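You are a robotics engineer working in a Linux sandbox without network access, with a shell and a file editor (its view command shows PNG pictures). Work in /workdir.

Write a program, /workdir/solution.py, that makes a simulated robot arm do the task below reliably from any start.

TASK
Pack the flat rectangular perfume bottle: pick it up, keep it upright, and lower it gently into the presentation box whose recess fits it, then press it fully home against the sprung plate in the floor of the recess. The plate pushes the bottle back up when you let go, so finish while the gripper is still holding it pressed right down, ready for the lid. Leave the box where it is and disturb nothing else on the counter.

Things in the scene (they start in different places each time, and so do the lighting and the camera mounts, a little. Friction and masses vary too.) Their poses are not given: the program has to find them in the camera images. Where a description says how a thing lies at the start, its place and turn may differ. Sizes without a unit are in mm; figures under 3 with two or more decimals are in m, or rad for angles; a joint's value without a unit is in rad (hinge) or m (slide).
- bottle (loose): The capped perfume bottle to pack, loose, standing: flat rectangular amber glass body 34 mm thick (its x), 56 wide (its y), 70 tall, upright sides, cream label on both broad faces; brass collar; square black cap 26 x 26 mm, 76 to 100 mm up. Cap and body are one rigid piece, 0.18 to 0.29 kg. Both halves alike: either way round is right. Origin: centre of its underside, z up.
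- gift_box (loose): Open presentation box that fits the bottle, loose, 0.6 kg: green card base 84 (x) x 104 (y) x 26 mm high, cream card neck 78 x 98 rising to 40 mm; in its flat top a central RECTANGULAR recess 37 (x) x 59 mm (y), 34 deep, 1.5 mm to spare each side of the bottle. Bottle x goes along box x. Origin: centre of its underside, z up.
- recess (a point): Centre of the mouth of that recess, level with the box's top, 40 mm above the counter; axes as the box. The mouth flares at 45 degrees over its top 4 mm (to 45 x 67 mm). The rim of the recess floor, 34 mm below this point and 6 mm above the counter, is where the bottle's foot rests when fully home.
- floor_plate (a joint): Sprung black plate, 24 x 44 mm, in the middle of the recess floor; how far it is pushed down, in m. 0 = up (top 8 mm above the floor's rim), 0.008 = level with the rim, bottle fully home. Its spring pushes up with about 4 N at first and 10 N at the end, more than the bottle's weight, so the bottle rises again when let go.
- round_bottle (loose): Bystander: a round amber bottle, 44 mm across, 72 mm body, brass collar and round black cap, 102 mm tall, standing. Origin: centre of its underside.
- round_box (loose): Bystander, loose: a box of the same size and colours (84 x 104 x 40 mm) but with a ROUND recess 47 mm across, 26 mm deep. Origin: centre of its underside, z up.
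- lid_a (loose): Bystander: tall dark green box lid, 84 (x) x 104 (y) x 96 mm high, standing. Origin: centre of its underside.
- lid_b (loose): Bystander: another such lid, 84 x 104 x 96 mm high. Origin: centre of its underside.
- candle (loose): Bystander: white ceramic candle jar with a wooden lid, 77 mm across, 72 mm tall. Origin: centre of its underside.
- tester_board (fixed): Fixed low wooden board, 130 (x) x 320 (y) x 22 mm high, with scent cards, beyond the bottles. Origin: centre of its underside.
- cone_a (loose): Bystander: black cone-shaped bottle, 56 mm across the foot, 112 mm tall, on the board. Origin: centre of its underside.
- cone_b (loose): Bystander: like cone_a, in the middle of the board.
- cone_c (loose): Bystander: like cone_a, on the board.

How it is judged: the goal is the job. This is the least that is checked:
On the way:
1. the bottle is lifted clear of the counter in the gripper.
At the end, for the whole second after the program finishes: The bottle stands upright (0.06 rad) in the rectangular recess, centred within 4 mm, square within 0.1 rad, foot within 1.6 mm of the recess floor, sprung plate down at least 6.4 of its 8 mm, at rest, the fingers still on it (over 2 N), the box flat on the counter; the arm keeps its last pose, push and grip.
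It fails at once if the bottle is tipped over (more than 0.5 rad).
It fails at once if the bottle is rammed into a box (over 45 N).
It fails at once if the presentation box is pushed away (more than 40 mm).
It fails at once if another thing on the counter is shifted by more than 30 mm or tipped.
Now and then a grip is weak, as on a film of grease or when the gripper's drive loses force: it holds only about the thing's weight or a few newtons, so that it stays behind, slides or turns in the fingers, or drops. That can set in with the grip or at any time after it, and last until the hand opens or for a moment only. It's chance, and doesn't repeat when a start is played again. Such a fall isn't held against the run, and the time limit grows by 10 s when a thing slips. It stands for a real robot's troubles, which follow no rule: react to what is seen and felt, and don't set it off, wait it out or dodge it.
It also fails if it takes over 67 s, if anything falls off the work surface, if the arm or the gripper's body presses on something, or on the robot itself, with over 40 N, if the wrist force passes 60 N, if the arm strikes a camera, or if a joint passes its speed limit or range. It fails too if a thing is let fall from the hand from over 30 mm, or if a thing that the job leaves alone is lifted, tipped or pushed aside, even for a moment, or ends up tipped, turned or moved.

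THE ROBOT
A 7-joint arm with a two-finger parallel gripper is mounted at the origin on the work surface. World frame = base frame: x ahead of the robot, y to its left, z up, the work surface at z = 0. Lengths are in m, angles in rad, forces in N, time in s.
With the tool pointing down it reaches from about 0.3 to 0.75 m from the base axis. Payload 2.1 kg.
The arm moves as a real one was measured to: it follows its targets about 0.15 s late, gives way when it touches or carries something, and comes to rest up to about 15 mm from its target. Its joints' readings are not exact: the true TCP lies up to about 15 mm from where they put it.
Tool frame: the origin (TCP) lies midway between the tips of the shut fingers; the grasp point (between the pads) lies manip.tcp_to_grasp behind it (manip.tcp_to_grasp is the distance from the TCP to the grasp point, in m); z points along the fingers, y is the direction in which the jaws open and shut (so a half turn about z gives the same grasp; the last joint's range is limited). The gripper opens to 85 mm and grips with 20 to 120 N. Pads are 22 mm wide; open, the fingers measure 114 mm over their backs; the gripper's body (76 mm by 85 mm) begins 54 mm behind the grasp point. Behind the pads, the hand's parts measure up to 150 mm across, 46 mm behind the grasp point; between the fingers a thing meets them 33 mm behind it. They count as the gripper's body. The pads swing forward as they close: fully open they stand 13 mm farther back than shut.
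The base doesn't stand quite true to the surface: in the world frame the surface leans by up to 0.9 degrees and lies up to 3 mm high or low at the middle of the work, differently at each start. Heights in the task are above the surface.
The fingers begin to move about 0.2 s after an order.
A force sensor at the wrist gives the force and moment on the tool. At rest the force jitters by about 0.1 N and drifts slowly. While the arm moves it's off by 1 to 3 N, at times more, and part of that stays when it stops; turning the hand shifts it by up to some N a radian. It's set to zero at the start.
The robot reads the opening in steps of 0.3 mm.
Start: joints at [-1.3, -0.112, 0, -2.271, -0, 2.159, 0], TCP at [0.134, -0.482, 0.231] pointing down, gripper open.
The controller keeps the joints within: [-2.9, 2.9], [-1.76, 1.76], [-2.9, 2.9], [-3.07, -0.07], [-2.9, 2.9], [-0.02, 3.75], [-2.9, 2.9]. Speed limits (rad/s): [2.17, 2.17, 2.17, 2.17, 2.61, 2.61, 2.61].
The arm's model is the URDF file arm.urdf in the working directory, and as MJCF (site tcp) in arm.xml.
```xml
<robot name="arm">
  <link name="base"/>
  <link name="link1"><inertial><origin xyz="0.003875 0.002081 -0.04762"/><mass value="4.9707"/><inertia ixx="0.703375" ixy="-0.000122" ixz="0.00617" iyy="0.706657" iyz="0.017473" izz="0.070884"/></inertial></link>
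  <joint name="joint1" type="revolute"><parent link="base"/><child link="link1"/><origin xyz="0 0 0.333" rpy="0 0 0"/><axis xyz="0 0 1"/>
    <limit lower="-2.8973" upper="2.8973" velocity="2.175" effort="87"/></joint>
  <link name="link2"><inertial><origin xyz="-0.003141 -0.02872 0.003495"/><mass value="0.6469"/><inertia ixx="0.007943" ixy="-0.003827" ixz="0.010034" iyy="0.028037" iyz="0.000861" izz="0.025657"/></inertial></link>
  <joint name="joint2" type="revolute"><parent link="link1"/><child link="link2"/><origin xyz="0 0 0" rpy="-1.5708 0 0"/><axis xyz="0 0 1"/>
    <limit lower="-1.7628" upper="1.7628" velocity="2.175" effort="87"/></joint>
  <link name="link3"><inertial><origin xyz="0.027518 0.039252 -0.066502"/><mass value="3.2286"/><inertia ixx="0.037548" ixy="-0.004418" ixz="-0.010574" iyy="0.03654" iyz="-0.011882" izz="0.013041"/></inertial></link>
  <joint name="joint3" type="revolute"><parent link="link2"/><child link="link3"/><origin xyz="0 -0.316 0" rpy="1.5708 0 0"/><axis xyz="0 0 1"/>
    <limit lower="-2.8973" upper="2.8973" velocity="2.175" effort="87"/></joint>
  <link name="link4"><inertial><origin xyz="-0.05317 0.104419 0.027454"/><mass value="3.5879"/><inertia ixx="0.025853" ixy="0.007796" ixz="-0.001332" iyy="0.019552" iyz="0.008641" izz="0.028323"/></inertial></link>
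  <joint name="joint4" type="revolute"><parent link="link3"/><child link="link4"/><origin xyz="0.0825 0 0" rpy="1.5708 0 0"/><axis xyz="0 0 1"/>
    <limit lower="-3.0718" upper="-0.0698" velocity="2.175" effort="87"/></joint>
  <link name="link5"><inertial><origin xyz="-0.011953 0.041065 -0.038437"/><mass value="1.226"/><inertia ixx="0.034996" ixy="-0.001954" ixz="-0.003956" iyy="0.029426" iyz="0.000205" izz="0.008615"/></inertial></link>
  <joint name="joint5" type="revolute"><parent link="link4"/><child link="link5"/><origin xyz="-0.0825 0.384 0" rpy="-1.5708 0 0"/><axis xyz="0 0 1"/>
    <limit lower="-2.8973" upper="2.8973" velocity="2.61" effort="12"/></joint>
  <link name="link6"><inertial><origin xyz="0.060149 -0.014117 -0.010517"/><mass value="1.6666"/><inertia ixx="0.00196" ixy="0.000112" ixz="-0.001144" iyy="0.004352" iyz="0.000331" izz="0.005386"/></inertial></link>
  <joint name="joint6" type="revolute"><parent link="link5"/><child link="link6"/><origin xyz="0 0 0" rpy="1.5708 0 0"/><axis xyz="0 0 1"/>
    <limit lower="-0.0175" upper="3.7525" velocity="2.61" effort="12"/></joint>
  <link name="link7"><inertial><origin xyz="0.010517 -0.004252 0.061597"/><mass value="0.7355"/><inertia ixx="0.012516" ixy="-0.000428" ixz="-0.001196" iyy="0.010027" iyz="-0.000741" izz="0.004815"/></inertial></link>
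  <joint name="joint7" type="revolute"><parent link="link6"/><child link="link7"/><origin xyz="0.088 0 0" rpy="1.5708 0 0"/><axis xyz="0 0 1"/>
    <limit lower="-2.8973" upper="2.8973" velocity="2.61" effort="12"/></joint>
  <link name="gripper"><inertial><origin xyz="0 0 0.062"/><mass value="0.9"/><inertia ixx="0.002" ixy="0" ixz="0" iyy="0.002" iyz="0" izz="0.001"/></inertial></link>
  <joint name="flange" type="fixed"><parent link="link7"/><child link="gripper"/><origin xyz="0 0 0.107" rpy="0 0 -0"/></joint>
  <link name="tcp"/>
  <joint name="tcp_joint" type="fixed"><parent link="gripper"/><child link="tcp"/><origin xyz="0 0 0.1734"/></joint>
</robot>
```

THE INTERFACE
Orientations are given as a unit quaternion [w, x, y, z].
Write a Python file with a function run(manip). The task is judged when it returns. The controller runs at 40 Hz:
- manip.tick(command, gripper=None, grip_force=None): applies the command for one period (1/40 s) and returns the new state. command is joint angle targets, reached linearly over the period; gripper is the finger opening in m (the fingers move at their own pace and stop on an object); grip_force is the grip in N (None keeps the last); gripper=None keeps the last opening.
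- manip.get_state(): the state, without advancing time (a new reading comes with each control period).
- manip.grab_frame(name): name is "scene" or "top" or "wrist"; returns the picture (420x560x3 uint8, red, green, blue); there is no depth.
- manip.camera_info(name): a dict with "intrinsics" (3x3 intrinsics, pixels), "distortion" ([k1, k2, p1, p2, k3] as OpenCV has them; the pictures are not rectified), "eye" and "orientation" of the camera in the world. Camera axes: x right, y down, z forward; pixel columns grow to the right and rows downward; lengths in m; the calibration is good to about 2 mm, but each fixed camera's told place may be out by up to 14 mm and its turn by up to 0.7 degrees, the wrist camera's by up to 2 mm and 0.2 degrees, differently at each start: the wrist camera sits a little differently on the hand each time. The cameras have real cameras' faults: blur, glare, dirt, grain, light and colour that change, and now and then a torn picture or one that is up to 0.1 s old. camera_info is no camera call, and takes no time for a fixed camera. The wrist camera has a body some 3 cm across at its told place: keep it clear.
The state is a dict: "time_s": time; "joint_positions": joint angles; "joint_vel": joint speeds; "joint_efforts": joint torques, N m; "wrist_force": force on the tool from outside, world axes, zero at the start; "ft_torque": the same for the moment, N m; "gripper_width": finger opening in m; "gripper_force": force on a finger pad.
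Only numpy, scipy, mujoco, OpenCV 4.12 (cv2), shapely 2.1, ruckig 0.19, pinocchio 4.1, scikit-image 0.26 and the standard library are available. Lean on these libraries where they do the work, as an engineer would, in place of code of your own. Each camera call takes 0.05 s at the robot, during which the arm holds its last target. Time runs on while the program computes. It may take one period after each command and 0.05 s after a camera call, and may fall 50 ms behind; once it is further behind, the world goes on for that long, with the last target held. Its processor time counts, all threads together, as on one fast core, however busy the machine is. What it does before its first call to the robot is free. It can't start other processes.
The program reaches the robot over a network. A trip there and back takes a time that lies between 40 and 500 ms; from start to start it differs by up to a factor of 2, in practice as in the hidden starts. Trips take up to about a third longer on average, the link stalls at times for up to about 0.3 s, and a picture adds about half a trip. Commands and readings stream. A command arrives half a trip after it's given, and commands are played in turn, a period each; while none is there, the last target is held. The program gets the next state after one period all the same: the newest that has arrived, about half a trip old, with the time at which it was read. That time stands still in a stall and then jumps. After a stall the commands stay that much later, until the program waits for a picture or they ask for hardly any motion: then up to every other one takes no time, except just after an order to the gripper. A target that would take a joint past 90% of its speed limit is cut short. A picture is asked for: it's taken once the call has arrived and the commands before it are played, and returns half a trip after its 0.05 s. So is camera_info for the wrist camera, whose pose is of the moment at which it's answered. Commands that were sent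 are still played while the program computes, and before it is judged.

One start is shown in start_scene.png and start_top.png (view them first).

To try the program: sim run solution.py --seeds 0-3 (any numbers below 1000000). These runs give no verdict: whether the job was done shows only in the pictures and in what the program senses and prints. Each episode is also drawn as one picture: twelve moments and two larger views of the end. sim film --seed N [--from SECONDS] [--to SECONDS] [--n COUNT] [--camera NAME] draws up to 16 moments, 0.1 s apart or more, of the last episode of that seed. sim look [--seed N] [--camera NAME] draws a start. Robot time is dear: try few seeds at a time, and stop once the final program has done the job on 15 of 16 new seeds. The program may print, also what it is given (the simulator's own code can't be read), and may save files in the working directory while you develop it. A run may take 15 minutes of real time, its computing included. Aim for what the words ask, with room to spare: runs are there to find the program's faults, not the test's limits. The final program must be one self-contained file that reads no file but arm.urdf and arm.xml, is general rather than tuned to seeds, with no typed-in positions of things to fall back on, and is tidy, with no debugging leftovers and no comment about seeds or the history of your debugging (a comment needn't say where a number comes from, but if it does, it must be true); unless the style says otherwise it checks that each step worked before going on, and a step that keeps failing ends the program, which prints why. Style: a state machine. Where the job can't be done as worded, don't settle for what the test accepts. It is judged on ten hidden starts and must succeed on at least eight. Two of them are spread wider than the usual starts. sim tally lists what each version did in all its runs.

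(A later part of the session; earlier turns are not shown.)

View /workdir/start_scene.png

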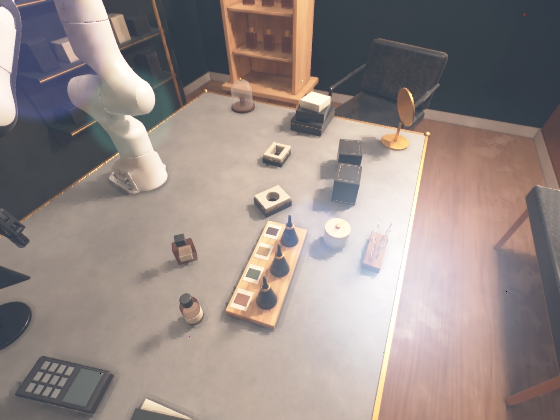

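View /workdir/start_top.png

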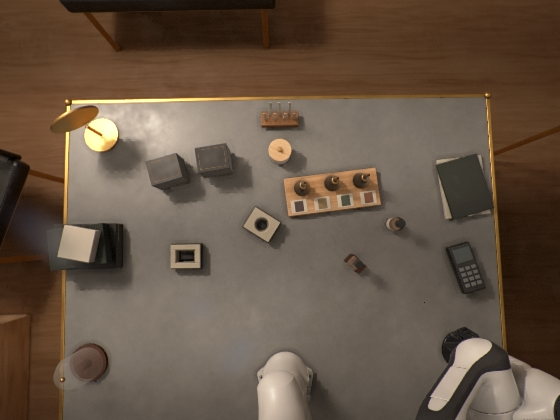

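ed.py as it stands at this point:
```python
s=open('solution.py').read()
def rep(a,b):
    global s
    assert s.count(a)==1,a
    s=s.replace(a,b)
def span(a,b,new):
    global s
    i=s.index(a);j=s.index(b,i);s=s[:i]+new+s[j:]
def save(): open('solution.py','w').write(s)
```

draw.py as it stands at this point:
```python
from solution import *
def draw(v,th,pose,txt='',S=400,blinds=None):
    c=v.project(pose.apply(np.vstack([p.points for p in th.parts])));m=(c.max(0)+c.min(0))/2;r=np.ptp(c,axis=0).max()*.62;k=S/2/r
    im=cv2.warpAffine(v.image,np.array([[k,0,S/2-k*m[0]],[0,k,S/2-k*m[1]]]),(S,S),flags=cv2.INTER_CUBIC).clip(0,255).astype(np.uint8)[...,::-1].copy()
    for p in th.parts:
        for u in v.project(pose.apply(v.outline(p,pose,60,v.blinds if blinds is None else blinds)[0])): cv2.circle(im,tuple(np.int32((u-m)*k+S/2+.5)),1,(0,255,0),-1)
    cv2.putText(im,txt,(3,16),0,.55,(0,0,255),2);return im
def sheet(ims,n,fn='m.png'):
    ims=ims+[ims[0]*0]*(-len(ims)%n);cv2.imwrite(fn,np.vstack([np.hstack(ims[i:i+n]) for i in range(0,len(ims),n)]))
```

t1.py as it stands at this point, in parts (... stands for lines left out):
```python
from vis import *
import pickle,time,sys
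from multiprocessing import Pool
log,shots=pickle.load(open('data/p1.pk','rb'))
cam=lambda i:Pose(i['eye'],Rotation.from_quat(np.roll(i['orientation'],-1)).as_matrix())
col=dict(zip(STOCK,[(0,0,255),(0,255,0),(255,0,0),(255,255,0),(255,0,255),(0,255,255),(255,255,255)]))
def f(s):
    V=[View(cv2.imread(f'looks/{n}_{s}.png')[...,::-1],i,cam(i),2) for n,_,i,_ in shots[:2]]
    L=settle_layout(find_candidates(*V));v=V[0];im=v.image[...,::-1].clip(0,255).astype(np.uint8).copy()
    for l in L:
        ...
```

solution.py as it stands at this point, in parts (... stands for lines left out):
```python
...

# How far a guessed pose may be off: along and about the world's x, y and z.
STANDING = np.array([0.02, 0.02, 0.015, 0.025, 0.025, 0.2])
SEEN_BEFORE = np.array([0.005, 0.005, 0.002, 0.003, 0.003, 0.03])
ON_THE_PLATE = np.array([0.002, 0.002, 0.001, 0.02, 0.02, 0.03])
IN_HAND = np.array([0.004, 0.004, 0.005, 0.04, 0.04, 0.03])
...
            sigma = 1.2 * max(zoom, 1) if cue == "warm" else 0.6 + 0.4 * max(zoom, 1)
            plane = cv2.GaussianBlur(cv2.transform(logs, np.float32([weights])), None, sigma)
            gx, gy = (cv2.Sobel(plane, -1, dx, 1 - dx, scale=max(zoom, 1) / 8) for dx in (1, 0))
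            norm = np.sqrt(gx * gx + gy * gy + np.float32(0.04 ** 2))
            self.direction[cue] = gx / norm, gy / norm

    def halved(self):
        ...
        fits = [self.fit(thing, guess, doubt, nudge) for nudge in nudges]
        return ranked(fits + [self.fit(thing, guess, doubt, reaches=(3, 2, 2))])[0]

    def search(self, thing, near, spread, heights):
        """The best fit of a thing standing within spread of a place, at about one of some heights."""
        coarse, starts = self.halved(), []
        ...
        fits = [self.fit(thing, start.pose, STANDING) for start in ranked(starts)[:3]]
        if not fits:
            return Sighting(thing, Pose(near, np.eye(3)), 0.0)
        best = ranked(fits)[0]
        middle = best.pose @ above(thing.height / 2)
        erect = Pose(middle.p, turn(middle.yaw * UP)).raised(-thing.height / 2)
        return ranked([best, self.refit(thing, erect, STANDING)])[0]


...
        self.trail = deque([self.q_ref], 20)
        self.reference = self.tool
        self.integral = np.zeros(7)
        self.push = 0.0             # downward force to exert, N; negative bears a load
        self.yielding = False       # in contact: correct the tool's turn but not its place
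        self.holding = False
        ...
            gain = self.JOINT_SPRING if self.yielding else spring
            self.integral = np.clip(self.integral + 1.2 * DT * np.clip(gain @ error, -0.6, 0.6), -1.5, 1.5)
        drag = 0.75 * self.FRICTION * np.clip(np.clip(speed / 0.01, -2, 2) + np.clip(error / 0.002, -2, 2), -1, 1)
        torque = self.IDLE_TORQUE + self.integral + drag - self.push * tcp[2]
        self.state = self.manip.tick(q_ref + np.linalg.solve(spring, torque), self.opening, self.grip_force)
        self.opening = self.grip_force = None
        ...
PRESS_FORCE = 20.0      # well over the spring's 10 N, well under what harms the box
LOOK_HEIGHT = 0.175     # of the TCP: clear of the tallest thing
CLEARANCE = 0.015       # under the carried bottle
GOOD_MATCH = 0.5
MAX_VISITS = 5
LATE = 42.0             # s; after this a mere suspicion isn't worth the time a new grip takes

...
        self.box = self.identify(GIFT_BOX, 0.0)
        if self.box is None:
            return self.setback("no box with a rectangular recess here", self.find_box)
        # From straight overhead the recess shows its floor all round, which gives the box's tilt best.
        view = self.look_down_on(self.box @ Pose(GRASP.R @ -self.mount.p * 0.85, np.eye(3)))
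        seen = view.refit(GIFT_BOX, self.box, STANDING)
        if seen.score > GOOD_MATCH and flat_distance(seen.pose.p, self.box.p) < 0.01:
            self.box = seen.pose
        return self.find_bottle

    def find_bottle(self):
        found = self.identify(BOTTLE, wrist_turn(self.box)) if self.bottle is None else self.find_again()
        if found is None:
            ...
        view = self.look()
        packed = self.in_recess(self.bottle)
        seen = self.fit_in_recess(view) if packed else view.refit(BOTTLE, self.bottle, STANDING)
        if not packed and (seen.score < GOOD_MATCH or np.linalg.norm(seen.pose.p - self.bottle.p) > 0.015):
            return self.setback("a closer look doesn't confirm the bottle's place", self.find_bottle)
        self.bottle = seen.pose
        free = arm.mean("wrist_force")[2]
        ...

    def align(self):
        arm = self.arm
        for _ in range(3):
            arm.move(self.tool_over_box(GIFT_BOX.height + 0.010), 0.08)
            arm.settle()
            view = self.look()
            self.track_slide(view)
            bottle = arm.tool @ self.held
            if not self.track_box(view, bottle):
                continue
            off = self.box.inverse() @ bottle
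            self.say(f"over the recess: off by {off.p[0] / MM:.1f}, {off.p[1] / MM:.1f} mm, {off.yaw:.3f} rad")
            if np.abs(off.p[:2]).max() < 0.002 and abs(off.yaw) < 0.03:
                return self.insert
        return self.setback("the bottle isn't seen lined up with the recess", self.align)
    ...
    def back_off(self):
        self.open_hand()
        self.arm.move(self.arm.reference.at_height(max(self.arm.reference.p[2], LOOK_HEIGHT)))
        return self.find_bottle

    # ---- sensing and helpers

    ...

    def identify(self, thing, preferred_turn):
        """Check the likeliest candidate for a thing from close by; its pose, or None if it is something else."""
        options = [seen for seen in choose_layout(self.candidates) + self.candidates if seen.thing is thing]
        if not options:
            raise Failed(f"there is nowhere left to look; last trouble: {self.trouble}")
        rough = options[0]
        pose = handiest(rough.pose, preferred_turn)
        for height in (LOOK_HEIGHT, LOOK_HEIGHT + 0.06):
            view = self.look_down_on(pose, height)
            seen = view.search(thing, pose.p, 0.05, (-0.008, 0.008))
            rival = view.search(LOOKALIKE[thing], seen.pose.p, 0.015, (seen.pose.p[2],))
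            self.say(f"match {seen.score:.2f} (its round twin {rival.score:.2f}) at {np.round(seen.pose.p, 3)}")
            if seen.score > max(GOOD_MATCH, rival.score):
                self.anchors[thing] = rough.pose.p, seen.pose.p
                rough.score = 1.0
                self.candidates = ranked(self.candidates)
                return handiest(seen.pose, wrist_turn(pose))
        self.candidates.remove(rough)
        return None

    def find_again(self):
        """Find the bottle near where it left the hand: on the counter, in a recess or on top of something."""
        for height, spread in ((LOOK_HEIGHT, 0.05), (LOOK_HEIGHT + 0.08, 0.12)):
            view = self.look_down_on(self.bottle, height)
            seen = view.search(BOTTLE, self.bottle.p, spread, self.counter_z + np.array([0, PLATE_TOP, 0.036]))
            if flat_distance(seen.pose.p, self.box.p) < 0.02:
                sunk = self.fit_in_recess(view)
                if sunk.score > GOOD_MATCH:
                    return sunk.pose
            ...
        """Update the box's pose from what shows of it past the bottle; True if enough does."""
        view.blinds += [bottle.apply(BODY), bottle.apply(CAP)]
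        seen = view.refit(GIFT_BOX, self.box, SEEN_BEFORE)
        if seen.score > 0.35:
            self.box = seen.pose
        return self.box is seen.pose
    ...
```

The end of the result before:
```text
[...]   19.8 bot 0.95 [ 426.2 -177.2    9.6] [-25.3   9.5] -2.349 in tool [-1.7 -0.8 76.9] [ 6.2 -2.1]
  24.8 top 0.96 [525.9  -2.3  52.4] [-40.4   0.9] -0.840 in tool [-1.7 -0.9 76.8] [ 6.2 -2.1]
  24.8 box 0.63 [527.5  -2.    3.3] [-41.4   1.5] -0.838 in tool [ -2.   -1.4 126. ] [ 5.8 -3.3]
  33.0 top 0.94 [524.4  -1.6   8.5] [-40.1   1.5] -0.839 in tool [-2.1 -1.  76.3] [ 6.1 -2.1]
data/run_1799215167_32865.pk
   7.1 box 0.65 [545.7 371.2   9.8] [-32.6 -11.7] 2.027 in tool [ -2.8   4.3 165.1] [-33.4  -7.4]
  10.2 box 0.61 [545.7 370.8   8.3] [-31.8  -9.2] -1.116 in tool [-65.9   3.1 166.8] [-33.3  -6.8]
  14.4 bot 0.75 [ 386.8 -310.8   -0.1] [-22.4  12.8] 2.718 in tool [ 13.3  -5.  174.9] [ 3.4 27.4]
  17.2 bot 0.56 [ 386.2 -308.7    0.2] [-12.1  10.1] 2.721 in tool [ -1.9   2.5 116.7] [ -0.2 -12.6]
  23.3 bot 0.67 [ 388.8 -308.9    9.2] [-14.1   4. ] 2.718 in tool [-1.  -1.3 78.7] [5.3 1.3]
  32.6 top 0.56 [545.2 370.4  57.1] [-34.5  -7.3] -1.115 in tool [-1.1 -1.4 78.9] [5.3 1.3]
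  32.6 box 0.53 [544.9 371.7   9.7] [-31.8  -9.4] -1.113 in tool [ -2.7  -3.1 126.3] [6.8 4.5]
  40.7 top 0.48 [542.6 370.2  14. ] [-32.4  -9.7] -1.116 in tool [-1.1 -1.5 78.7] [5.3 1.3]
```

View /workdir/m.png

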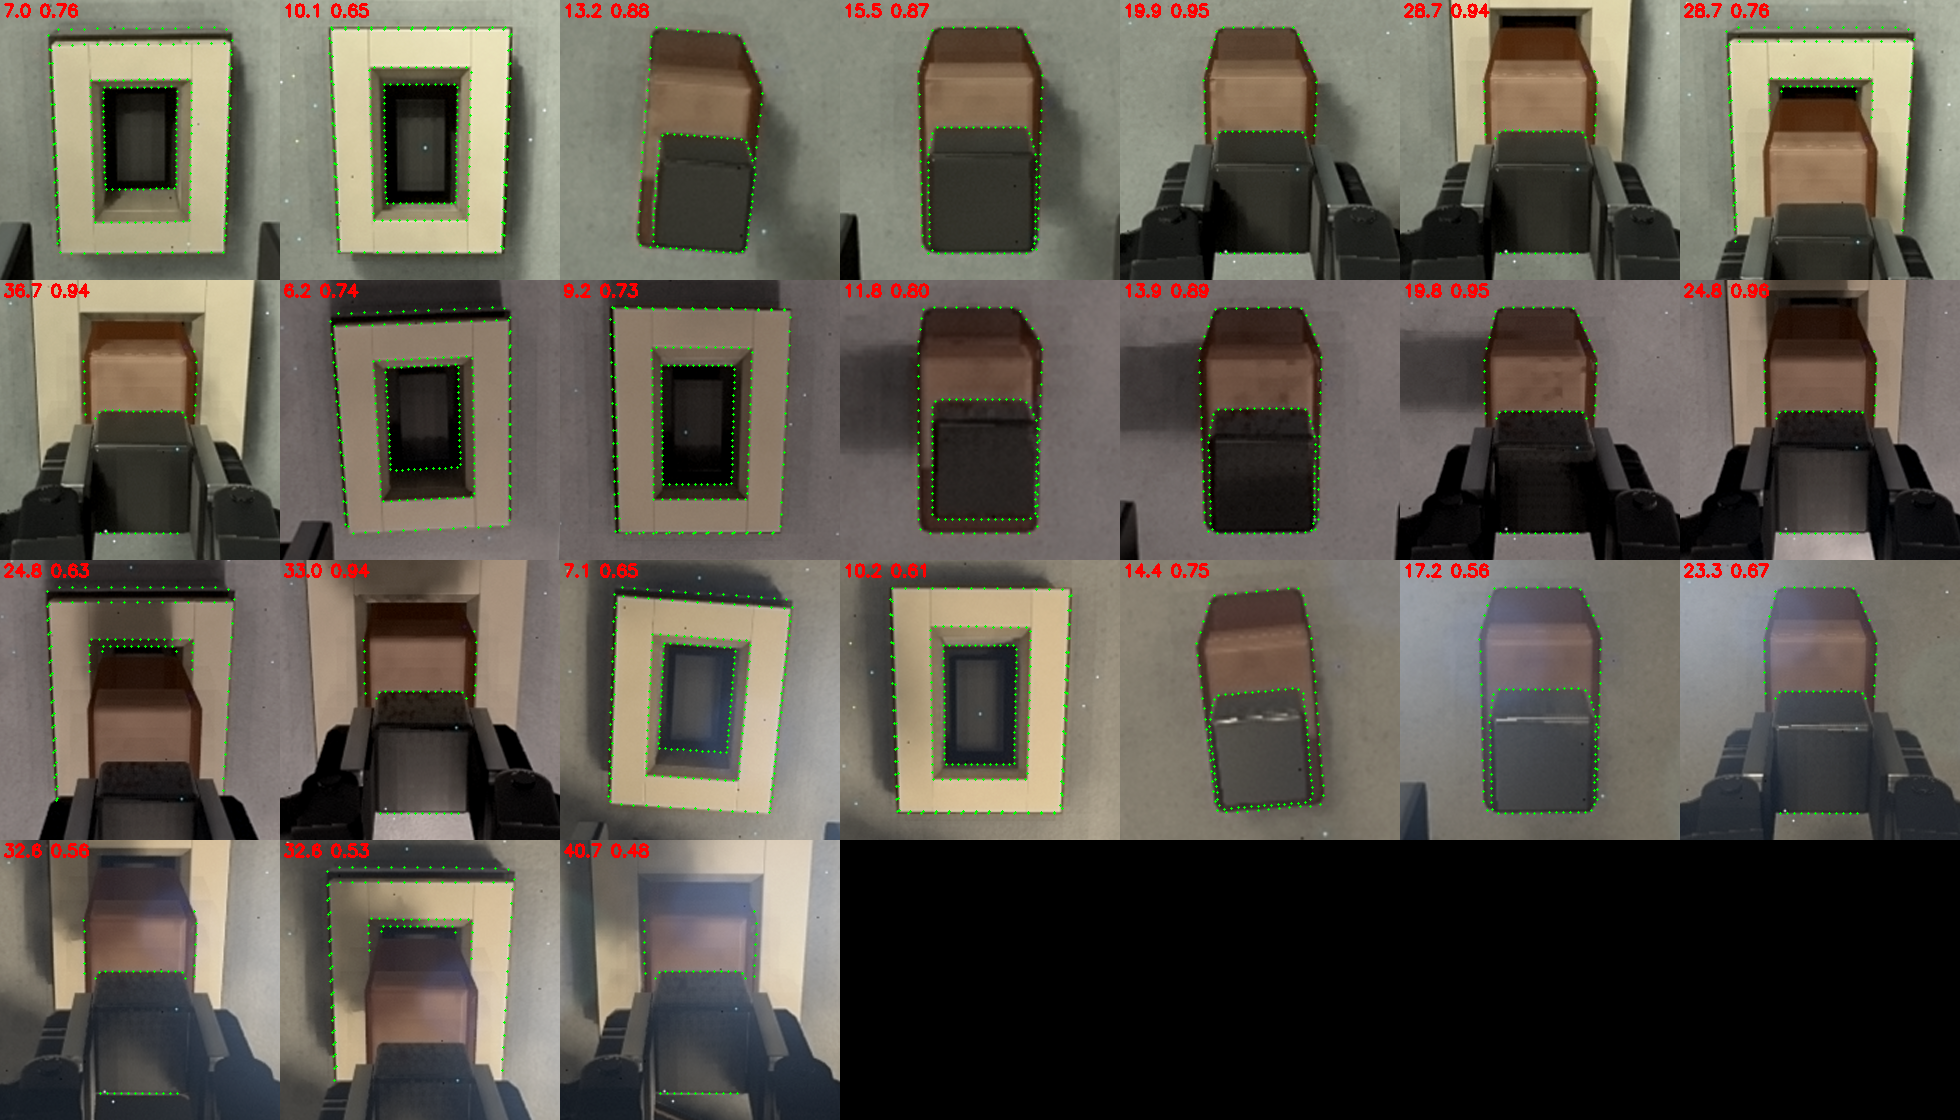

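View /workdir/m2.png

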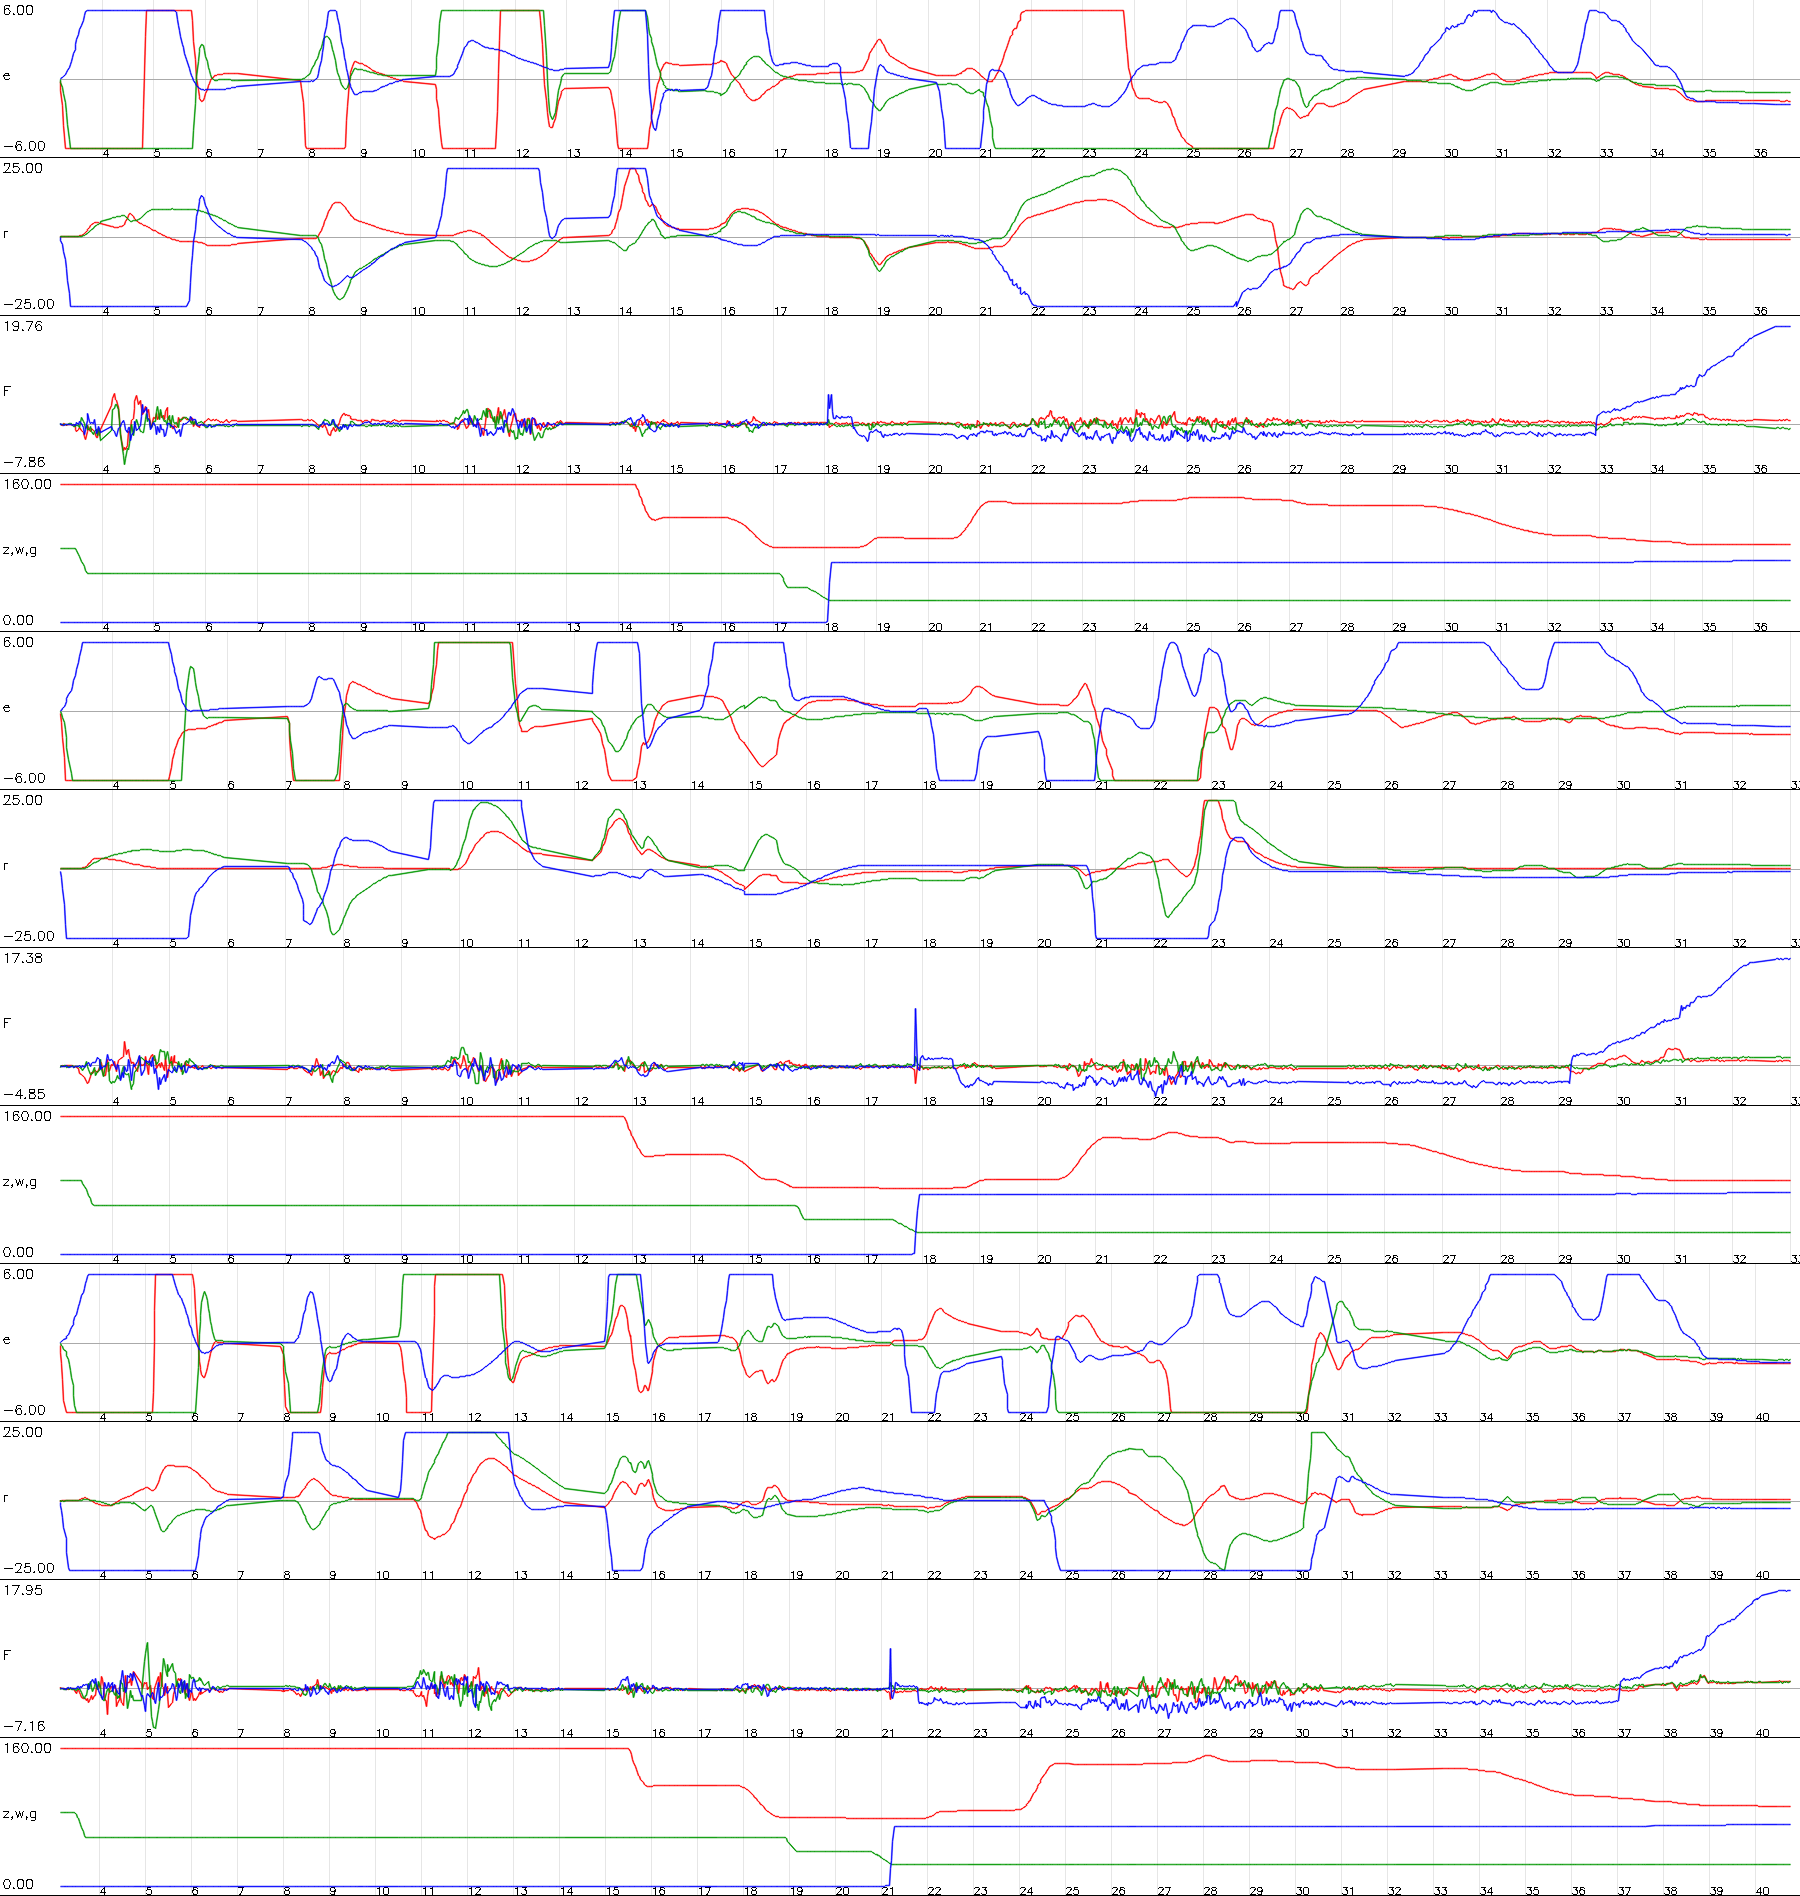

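```bash
cd /workdir; python3 - <<'E'
from ed import *
span("        # From straight overhead","        return self.find_bottle\n\n    def find_bottle","")
rep('''            norm = np.sqrt(gx * gx + gy * gy + np.float32(0.04 ** 2))
''','''            power = gx * gx + gy * gy
            # Edges well above the grain count alike, so that haze and dim light cost little.
            norm = np.sqrt(power + np.float32(np.clip(12 * np.median(power[::4, ::4]), 0.018 ** 2, 0.04 ** 2)))
''')
rep("self.push * tcp[2]","self.push * tcp[2]")
rep("+ drag - self.push * tcp[2]","+ drag + self.push * pose.R[:, 2] @ tcp[:3]")
rep("# downward force to exert, N;","# force to exert along the fingers, N;")
rep("0.002, 0.003, 0.003, 0.03]","0.002, 0.005, 0.005, 0.03]")
span("        options = [seen for","    def find_again",'''        options = [seen for seen in choose_layout(self.candidates) + self.candidates
                   if seen.thing is thing and 0.28 < np.linalg.norm(seen.pose.p) < 0.77]
        if not options:
            raise Failed("the bottle or its box isn't within reach")
        rough = options[0]
        pose = handiest(rough.pose, preferred_turn)
        # A second viewpoint moves the thing from behind any dirt on the lens.
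        for viewpoint in (pose, Pose(pose.p + 0.07 * turn(pose.bearing * UP)[:, 1], pose.R)):
            view = self.look_down_on(viewpoint)
            seen = view.search(thing, pose.p, 0.055, (-0.006, 0.008))
            rival = view.search(LOOKALIKE[thing], seen.pose.p, 0.015, (seen.pose.p[2],), thorough=False)
            self.say(f"match {seen.score:.2f} (its round twin {rival.score:.2f}) at {np.round(seen.pose.p, 3)}")
            if seen.score > max(GOOD_MATCH, rival.score) and seen.pose.tilt < 0.12:
                seen = ranked([seen, self.look().fit(thing, seen.pose, STANDING)])[0]    # in case one was torn
                self.anchors[thing] = rough.pose.p, seen.pose.p
                self.rescore(rough, 1.0)
                return handiest(seen.pose, wrist_turn(pose))
        self.rescore(rough, 0.7 * rough.score)
        return None

    def rescore(self, candidate, score):
        candidate.score = score
        self.candidates = ranked(self.candidates)

''')
rep("def search(self, thing, near, spread, heights):","def search(self, thing, near, spread, heights, thorough=True):")
rep('''        best = ranked(fits)[0]
''','''        best = ranked(fits)[0]
        if not thorough:
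            return best
''')
rep('''        if not packed and (seen.score < GOOD_MATCH or np.linalg.norm(seen.pose.p - self.bottle.p) > 0.015):
''','''        shift = np.linalg.norm(seen.pose.p - self.bottle.p)
        if not packed and (shift > 0.02 or seen.score < (FAINT_MATCH if shift < 0.006 else GOOD_MATCH)):
''')
rep("GOOD_MATCH = 0.5\n","GOOD_MATCH = 0.55\nFAINT_MATCH = 0.35      # enough to confirm a pose that is already known\n")
rep("seen.score > 0.35","seen.score > FAINT_MATCH")
rep("for _ in range(3):\n            arm.move","for attempt in range(3):\n            arm.move")
rep('''            if not self.track_box(view, bottle):
                continue
''','''            if not self.track_box(view, bottle):
                self.say("the box shows poorly past the bottle; its earlier pose stands")
                if attempt == 0:
                    continue
''')
rep("< 0.002 and abs(off.yaw)","< 0.0028 and abs(off.yaw)")
save()
E
for s in $(seq 40 99); do for c in top scene; do p=$(sim look --seed $s --camera $c | cut -d' ' -f2); mv $p looks/${c}_$s.png; done; done
cat > t1.py <<'E'
from draw import *
import pickle
from multiprocessing import Pool
log,shots=pickle.load(open('data/p1.pk','rb'))
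col=dict(zip(STOCK,[(0,0,255),(0,255,0),(255,0,0),(255,255,0),(255,0,255),(0,255,255),(255,255,255)]))
def f(s):
    V=[View(cv2.imread(f'looks/{n}_{s}.png')[...,::-1],i,told_pose(i),2) for n,_,i,_ in shots[:2]]
    L=choose_layout(find_candidates(*V));v=V[0];im=v.image[...,::-1].clip(0,255).astype(np.uint8).copy()
    for l in L:
        for pt in l.thing.parts[:2]: cv2.polylines(im,[cv2.convexHull(np.int32(v.project(l.pose.apply(pt.points))))],True,col[l.thing],1+(l.thing is BOTTLE))
    D={l.thing:l for l in L};r,h=plan_route(D[BOTTLE].pose.p,D[GIFT_BOX].pose.p,[l for l in L if l.thing not in LOOKALIKE])
    cv2.polylines(im,[np.int32(v.project(np.c_[r,r[:,0]*0]))],False,(0,140,255),2)
    im=cv2.resize(im[290:620,240:900],None,fx=.5,fy=.5,interpolation=cv2.INTER_AREA);cv2.putText(im,f'{s} h{h*1e3:.0f} '+' '.join(f'{D[t].score*100:.0f}' for t in (BOTTLE,GIFT_BOX,ROUND_BOTTLE) if t in D),(5,160),0,.45,(0,0,255),1);return im
if __name__=='__main__':
    ims=Pool(4).map(f,range(100));sheet(ims[:50],5);sheet(ims[50:],5,'m2.png')
E
OMP_NUM_THREADS=1 python3 t1.py
```

View /workdir/m.png

View /workdir/m2.png

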